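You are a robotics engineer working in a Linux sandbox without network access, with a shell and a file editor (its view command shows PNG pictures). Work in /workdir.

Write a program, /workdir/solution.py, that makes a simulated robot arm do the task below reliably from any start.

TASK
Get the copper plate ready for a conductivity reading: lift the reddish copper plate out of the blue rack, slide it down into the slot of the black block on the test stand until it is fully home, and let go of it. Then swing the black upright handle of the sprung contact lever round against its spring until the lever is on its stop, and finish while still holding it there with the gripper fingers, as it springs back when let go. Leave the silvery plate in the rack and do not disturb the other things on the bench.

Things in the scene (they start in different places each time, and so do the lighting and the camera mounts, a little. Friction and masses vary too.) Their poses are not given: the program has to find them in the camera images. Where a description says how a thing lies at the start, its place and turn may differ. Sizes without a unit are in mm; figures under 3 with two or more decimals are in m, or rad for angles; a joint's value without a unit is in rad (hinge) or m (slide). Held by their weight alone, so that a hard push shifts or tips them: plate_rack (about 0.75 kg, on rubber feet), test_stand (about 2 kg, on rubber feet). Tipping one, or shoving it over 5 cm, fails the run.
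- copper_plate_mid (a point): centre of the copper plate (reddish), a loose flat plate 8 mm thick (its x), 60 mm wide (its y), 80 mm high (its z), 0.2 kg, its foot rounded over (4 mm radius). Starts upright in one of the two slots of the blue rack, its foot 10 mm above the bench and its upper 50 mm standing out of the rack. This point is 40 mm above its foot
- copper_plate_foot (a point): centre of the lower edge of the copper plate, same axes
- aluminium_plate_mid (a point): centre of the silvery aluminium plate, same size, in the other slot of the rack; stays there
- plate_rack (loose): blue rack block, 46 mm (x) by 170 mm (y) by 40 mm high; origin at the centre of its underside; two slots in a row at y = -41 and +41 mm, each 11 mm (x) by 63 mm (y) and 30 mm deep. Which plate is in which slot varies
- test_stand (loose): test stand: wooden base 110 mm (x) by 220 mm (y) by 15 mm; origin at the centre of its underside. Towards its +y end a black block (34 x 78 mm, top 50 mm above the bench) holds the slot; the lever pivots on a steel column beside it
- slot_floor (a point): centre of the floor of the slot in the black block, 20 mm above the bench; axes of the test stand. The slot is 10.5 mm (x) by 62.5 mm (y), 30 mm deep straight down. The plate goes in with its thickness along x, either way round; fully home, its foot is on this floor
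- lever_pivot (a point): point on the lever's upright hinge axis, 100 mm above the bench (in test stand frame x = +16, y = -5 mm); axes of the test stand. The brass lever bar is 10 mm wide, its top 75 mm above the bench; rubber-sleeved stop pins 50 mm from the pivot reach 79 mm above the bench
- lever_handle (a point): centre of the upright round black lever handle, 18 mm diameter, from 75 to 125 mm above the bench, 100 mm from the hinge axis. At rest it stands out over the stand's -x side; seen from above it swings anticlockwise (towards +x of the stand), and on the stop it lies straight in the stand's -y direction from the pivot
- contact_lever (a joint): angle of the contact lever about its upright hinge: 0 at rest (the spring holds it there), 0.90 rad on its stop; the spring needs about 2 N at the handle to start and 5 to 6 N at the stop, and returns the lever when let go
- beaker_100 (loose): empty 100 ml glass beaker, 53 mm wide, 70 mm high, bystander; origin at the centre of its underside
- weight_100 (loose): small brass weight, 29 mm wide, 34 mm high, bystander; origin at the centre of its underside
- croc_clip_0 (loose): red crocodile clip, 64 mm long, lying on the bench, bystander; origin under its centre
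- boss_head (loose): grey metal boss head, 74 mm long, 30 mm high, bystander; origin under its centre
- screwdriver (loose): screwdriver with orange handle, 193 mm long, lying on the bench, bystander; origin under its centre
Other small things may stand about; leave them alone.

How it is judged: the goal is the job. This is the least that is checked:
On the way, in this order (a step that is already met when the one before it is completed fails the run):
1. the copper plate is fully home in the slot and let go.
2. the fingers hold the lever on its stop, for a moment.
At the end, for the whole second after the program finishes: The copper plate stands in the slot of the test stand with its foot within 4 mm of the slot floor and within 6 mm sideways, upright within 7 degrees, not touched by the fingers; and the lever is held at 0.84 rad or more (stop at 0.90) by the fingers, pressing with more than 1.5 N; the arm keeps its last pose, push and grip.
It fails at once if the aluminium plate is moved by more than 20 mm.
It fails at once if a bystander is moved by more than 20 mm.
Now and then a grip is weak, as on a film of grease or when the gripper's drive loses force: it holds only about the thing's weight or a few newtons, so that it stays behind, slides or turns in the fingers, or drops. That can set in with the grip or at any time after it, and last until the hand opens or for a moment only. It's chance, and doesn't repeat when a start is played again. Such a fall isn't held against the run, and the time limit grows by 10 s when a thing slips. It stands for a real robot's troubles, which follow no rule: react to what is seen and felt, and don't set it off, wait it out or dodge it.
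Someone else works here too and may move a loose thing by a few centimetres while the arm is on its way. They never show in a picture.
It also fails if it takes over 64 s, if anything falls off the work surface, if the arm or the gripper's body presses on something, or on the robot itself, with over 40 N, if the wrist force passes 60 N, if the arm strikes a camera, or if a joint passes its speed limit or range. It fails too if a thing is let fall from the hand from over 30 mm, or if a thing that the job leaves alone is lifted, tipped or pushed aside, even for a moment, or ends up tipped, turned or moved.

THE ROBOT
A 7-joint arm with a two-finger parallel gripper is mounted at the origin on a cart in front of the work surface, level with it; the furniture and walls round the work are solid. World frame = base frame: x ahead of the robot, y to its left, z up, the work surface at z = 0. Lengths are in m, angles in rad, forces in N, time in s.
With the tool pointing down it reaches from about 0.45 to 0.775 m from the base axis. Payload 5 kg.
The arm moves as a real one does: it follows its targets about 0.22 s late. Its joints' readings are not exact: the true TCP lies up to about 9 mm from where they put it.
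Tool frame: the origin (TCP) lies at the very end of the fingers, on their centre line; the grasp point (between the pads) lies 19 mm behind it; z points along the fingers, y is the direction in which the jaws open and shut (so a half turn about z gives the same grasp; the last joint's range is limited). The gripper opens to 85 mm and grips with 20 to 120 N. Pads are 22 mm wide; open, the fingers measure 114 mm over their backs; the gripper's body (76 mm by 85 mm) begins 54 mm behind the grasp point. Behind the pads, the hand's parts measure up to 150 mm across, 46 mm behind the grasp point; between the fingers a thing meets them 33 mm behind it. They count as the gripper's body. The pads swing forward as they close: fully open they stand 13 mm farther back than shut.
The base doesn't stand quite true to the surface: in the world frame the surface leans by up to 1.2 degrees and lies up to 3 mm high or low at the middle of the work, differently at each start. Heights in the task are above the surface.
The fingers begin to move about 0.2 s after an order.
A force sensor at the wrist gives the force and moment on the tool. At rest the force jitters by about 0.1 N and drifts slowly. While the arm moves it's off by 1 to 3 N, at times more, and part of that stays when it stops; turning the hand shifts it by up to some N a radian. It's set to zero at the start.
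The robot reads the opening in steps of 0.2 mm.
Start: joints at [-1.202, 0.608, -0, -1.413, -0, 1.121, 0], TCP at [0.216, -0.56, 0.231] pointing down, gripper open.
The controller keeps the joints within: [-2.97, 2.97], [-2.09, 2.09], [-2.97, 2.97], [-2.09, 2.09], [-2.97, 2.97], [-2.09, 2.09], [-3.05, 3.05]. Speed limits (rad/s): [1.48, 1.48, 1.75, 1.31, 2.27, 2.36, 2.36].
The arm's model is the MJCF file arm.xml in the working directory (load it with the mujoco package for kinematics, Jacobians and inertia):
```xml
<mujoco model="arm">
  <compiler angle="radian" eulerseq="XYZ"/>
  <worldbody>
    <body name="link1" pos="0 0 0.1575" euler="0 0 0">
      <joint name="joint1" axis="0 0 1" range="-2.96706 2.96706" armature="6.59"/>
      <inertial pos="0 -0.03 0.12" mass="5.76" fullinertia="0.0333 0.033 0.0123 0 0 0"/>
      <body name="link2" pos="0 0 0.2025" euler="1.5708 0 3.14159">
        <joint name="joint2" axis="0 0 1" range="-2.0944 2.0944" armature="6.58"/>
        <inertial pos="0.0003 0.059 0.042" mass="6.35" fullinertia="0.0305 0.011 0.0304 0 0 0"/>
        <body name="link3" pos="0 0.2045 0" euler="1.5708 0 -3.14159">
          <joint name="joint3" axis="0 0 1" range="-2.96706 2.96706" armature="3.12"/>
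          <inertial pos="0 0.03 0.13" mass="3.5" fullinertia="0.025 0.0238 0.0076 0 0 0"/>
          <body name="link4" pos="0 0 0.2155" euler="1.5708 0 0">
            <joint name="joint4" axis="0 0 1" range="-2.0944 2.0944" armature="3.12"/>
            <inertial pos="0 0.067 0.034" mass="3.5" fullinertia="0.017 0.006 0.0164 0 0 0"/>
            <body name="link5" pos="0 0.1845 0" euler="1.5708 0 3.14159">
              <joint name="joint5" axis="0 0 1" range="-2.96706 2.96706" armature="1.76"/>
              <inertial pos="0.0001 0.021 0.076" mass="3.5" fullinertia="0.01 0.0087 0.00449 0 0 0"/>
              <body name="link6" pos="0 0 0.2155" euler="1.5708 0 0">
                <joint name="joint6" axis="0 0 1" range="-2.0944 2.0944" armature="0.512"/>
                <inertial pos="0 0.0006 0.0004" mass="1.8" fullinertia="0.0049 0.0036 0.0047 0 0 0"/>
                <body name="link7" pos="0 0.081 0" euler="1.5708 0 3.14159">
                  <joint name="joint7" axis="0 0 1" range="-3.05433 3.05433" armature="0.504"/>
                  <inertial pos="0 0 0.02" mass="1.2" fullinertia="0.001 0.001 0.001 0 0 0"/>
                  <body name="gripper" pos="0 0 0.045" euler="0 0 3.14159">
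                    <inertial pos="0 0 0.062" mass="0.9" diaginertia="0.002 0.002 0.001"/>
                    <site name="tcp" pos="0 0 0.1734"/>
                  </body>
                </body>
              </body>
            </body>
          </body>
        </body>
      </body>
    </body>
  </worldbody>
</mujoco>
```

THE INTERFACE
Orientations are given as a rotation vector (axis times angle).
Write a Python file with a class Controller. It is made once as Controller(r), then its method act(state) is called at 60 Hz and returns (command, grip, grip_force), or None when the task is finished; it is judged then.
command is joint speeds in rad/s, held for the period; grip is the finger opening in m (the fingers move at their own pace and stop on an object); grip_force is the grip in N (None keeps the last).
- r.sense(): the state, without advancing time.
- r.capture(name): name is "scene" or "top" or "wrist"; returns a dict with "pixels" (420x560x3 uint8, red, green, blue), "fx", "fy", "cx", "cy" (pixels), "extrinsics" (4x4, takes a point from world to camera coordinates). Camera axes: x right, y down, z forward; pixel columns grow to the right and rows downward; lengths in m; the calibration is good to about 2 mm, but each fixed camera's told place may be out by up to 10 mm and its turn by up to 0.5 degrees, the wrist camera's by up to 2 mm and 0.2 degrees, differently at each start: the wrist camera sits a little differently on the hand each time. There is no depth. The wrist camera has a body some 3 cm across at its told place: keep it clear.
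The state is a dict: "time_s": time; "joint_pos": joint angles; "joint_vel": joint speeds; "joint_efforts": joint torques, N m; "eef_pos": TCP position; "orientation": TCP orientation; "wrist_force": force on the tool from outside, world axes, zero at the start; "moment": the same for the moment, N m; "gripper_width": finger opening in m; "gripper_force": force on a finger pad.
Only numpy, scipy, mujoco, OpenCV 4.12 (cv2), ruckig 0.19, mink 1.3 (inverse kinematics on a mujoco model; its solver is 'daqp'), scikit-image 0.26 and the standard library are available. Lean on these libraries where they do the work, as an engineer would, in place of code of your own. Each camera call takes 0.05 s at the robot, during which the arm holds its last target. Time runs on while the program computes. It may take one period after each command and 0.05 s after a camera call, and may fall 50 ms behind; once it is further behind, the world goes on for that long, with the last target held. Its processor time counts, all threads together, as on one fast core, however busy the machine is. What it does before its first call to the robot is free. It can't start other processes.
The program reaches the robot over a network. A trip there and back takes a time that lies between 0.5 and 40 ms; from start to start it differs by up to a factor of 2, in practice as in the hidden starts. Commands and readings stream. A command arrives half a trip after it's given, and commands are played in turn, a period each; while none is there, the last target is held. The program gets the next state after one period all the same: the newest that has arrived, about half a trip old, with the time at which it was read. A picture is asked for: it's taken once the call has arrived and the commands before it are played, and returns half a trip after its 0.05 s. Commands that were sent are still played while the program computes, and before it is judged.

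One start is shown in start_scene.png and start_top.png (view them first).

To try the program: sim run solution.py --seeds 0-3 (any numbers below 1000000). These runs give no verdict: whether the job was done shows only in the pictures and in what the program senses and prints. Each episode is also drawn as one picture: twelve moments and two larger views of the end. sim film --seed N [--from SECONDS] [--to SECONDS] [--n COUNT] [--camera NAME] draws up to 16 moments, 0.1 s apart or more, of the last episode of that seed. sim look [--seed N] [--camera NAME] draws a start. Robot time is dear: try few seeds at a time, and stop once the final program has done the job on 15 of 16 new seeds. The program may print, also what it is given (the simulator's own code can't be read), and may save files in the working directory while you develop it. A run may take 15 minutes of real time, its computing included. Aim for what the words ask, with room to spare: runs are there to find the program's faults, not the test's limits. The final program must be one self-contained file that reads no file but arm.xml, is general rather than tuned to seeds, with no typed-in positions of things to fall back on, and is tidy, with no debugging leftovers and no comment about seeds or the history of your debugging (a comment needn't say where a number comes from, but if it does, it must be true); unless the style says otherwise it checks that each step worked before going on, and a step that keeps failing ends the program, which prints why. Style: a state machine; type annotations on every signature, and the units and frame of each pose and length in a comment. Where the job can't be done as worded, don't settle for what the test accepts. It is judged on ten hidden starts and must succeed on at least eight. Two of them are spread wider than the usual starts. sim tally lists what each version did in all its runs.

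View /workdir/start_scene.png

View /workdir/start_top.png

```bash
cd /workdir; ls -la; sim --help; sim run --help; sim look --help; sim film --help; nproc; python -V
```

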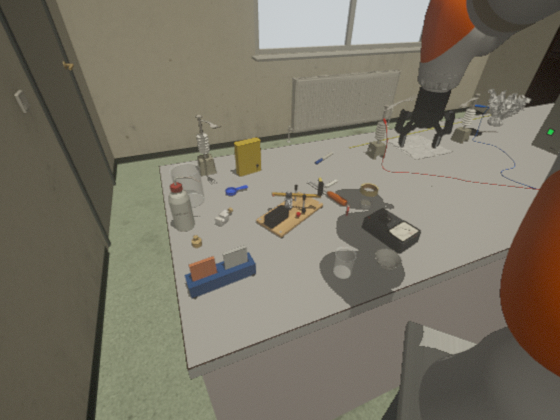

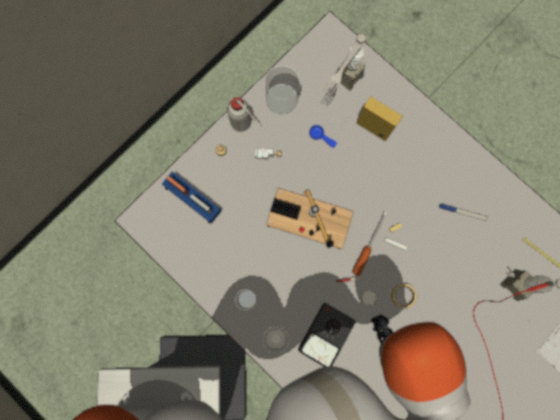

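```text
total 672
drwxr-xr-x  3 agent agent   4096 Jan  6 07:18 .
drwxr-xr-x 23 root  root    4096 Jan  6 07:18 ..
-rw-r--r--  1 agent agent   2247 Jan  1  1970 arm.xml
drwxr-xr-x  2 agent agent   4096 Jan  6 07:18 pics
-rw-r--r--  1 agent agent 324107 Jan  1  1970 start_scene.png
-rw-r--r--  1 agent agent 343935 Jan  1  1970 start_top.png
usage: sim [-h] {run,look,film,tally} ...

positional arguments:
  {run,look,film,tally}

options:
  -h, --help            show this help message and exit
usage: sim run [-h] [--seeds SEEDS] [--film] program

positional arguments:
  program

options:
  -h, --help     show this help message and exit
  --seeds SEEDS
  --film
usage: sim look [-h] [--seed SEED] [--camera CAMERA]

options:
  -h, --help       show this help message and exit
  --seed SEED
  --camera CAMERA
usage: sim film [-h] [--seed SEED] [--from START] [--to STOP] [--n N]
                [--camera CAMERA]

options:
  -h, --help       show this help message and exit
  --seed SEED
  --from START
  --to STOP
  --n N
  --camera CAMERA
4
Python 3.13.15
```

```bash
cd /workdir; for s in 1 2 3 4 5 6; do sim look --seed $s; done; sim look --seed 1 --camera wrist; ls -la . pics
```

```text
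picture: /workdir/pics/look_1.png
picture: /workdir/pics/look_2.png
picture: /workdir/pics/look_3.png
picture: /workdir/pics/look_4.png
picture: /workdir/pics/look_5.png
picture: /workdir/pics/look_6.png
picture: /workdir/pics/look_7.png
.:
total 672
drwxr-xr-x  3 agent agent   4096 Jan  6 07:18 .
drwxr-xr-x 23 root  root    4096 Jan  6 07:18 ..
-rw-r--r--  1 agent agent   2247 Jan  1  1970 arm.xml
drwxr-xr-x  2 agent agent   4096 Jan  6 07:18 pics
-rw-r--r--  1 agent agent 324107 Jan  1  1970 start_scene.png
-rw-r--r--  1 agent agent 343935 Jan  1  1970 start_top.png

pics:
total 2264
drwxr-xr-x 2 agent agent   4096 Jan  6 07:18 .
drwxr-xr-x 3 agent agent   4096 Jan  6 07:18 ..
-rw-r--r-- 1 agent agent 324410 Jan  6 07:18 look_1.png
-rw-r--r-- 1 agent agent 332524 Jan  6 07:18 look_2.png
-rw-r--r-- 1 agent agent 328208 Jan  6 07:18 look_3.png
-rw-r--r-- 1 agent agent 328184 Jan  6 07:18 look_4.png
-rw-r--r-- 1 agent agent 330161 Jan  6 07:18 look_5.png
-rw-r--r-- 1 agent agent 324480 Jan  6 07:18 look_6.png
-rw-r--r-- 1 agent agent 321588 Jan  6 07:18 look_7.png
```

```bash
cd /workdir; for s in 1 2 3 4 5 6 7 8 9; do sim look --seed $s --camera top; done; python -c "
import cv2,numpy as np
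I=[cv2.imread(f'pics/look_{i}.png') for i in range(1,17)]
print([i.shape for i in I])
cv2.imwrite('m1.png',np.vstack([np.hstack(I[0:3]),np.hstack(I[3:6]),np.hstack([I[6]]*3)]))
cv2.imwrite('m2.png',np.vstack([np.hstack(I[7:10]),np.hstack(I[10:13]),np.hstack(I[13:16])]))
"
```

View /workdir/m1.png

View /workdir/m2.png

```text
picture: /workdir/pics/look_8.png
picture: /workdir/pics/look_9.png
picture: /workdir/pics/look_10.png
picture: /workdir/pics/look_11.png
picture: /workdir/pics/look_12.png
picture: /workdir/pics/look_13.png
picture: /workdir/pics/look_14.png
picture: /workdir/pics/look_15.png
picture: /workdir/pics/look_16.png
[(420, 560, 3), (420, 560, 3), (420, 560, 3), (420, 560, 3), (420, 560, 3), (420, 560, 3), (420, 560, 3), (420, 560, 3), (420, 560, 3), (420, 560, 3), (420, 560, 3), (420, 560, 3), (420, 560, 3), (420, 560, 3), (420, 560, 3), (420, 560, 3)]
```

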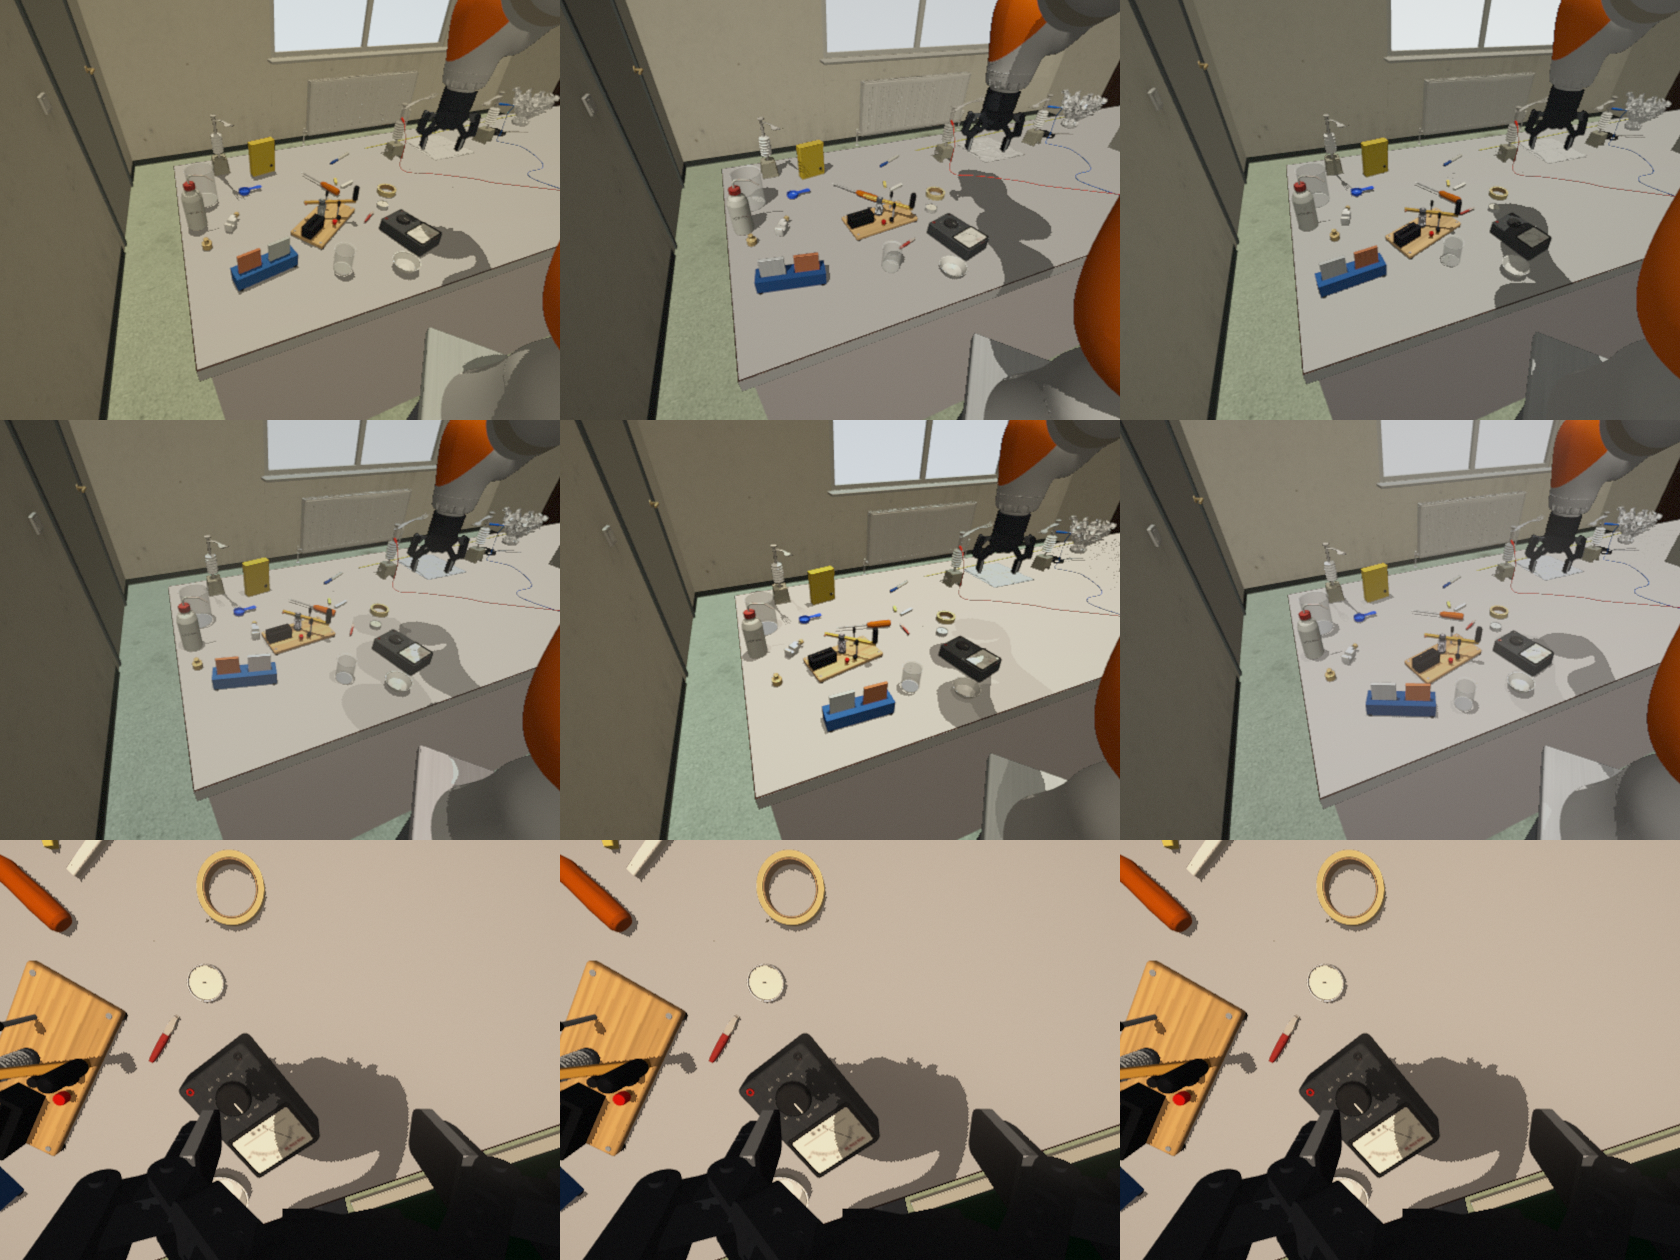

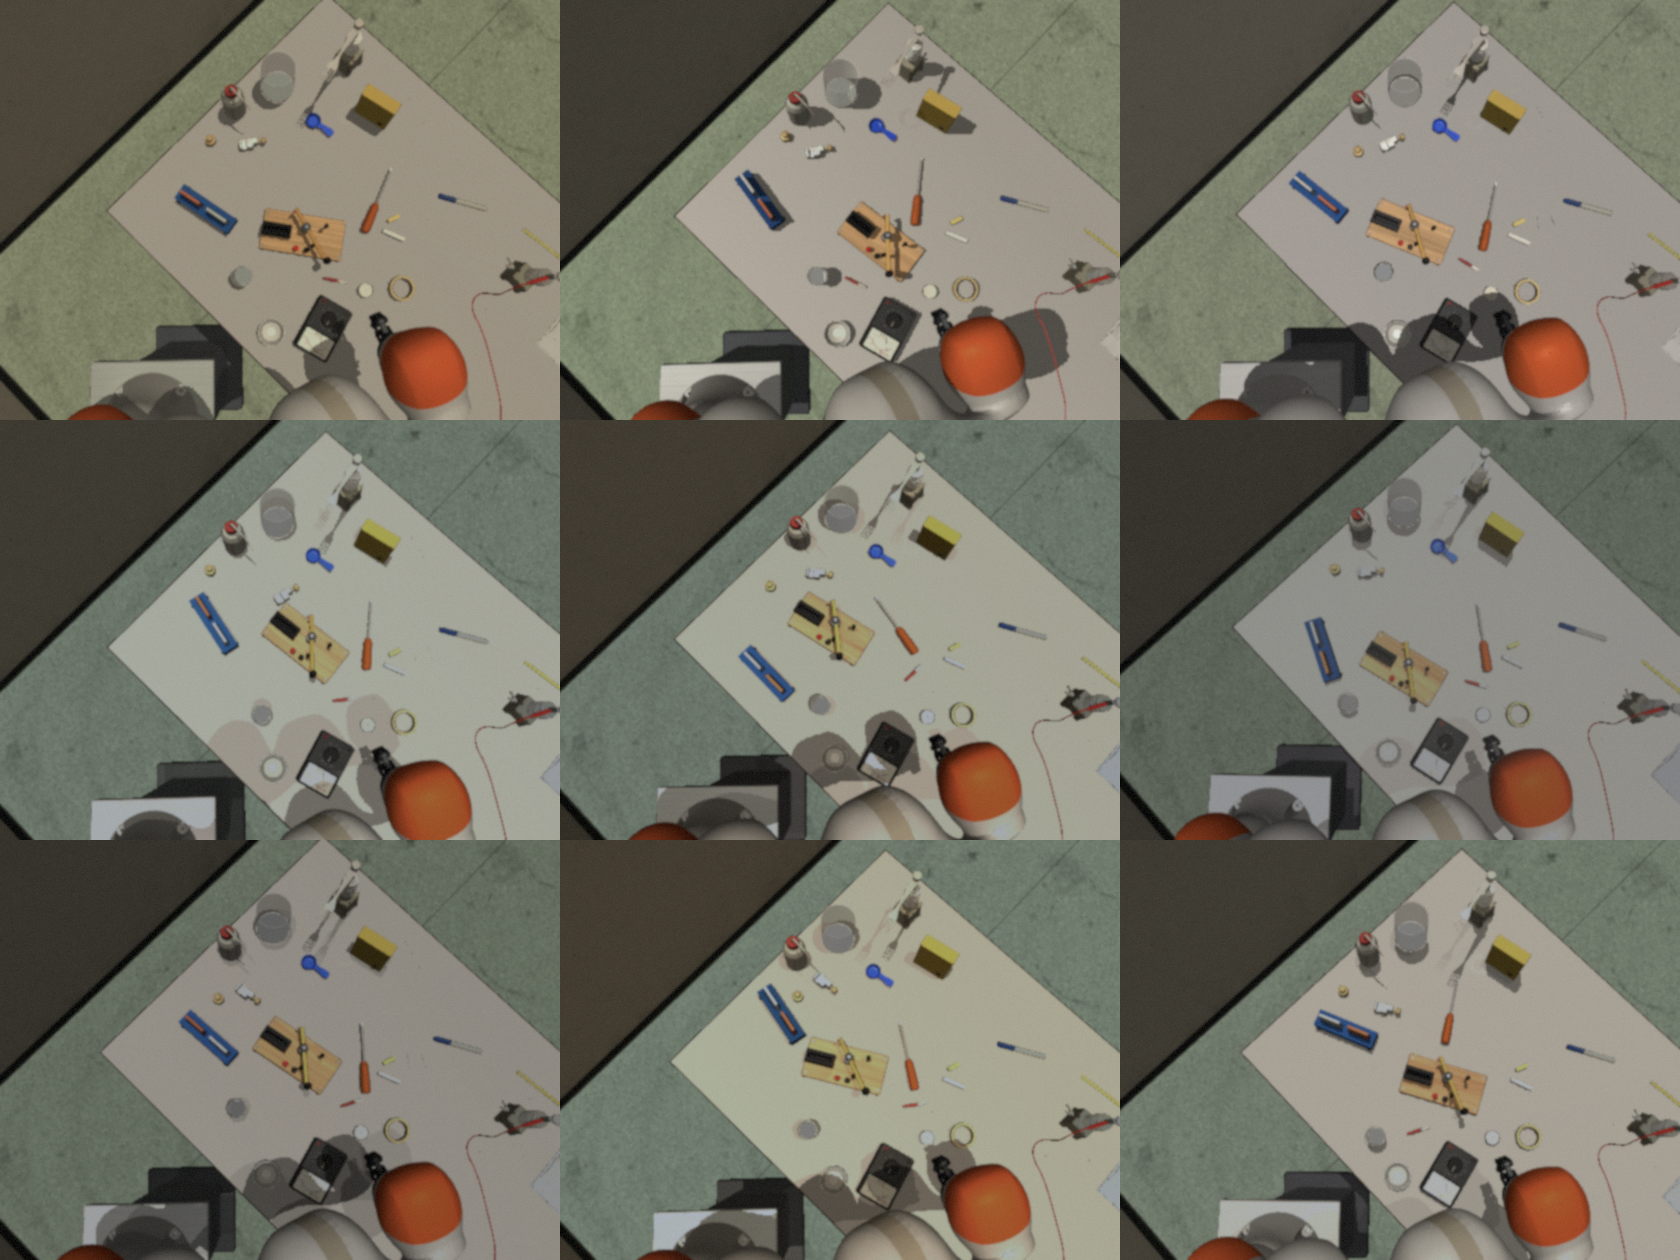

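```bash
cd /workdir; mkdir -p dev data; cat > dev/probe0.py <<'E'
import numpy as np, pickle
from scipy.spatial.transform import Rotation as R
np.set_printoptions(precision=4,suppress=True)
class Controller:
    def __init__(s,r):
        s.r=r
    def act(s,st):
        print(st)
        d={}
        for n in ('scene','top','wrist'):
            c=s.r.capture(n); d[n]=c
            print(n,{k:v for k,v in c.items() if k!='pixels'}); print(np.linalg.inv(c['extrinsics']))
        T=np.eye(4);T[:3,:3]=R.from_rotvec(st['orientation']).as_matrix();T[:3,3]=st['eef_pos']
        print(T); print(np.linalg.inv(T)@np.linalg.inv(d['wrist']['extrinsics']))
        d['st']=st
        pickle.dump(d,open('data/p0.pkl','wb'))
        return None
E
sim run dev/probe0.py --seeds 1; ls pics data
```

```text
seed 1: ran (1.46 s)
  peaks (forces smoothed over 0.04 s; joint_speed as a share of its limit): {'wrist_N': 0.04, 'joint_speed': 0.0}
  printed:
    {'time_s': 0.0, 'joint_pos': array([-1.202 ,  0.6078,  0.    , -1.4132,  0.    ,  1.1206, -0.    ]), 'joint_vel': array([-0.0027, -0.0003,  0.0035,  0.0021,  0.0015,  0.001 ,  0.0015]), 'joint_efforts': array([  0.9444, -58.1731,  -0.0131,  23.8039,  -0.5791,   0.0234,
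             0.0045]), 'eef_pos': array([ 0.2163, -0.5596,  0.2313]), 'orientation': array([-2.5911,  1.7764,  0.    ]), 'wrist_force': array([0., 0., 0.]), 'moment': array([ 0.003 , -0.0069,  0.002 ]), 'gripper_force': 0.0, 'gripper_width': 0.08531000000000001}
    scene {'fx': 291.44893947500685, 'fy': 291.44893947500685, 'cx': 283.8539714027081, 'cy': 207.23936236060015, 'extrinsics': array([[-0.9036, -0.4283,  0.0105,  0.3856],
           [-0.2652,  0.5399, -0.7989,  0.3837],
           [ 0.3365, -0.7247, -0.6014,  0.4636],
           [ 0.    ,  0.    ,  0.    ,  1.    ]])}
    [[-0.9036 -0.2652  0.3365  0.2942]
     [-0.4283  0.5399 -0.7247  0.294 ]
     [ 0.0105 -0.7989 -0.6014  0.5814]
     [ 0.      0.      0.      1.    ]]
    top {'fx': 514.3231902019854, 'fy': 514.3231902019854, 'cx': 280.3330561779942, 'cy': 207.80197328903515, 'extrinsics': array([[-0.019 , -0.9998,  0.0029, -0.3193],
           [-0.9929,  0.0185, -0.1171,  0.5405],
           [ 0.117 , -0.0051, -0.9931,  1.3265],
           [ 0.    ,  0.    ,  0.    ,  1.    ]])}
    [[-0.019  -0.9929  0.117   0.3754]
     [-0.9998  0.0185 -0.0051 -0.3224]
     [ 0.0029 -0.1171 -0.9931  1.3816]
     [ 0.      0.      0.      1.    ]]
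    wrist {'fx': 321.3769559289808, 'fy': 321.3769559289808, 'cx': 279.7876376043774, 'cy': 211.96585461334757, 'extrinsics': array([[-0.9324, -0.3613, -0.0003,  0.0161],
           [-0.3461,  0.893 ,  0.2878,  0.5376],
           [-0.1037,  0.2685, -0.9577,  0.5514],
           [ 0.    ,  0.    ,  0.    ,  1.    ]])}
    [[-0.9324 -0.3461 -0.1037  0.2583]
     [-0.3613  0.893   0.2685 -0.6223]
     [-0.0003  0.2878 -0.9577  0.3734]
     [ 0.      0.      0.      1.    ]]
    [[ 0.3605 -0.9328 -0.      0.2163]
     [-0.9328 -0.3605  0.     -0.5596]
     [-0.     -0.     -1.      0.2313]
     [ 0.      0.      0.      1.    ]]
    [[ 0.0009 -0.9577 -0.2878  0.0735]
     [ 1.      0.0009 -0.     -0.0166]
     [ 0.0003 -0.2878  0.9577 -0.1421]
     [ 0.      0.      0.      1.    ]]
1 run
data:
p0.pkl

pics:
look_1.png
look_10.png
look_11.png
look_12.png
look_13.png
look_14.png
look_15.png
look_16.png
look_2.png
look_3.png
look_4.png
look_5.png
look_6.png
look_7.png
look_8.png
look_9.png
```

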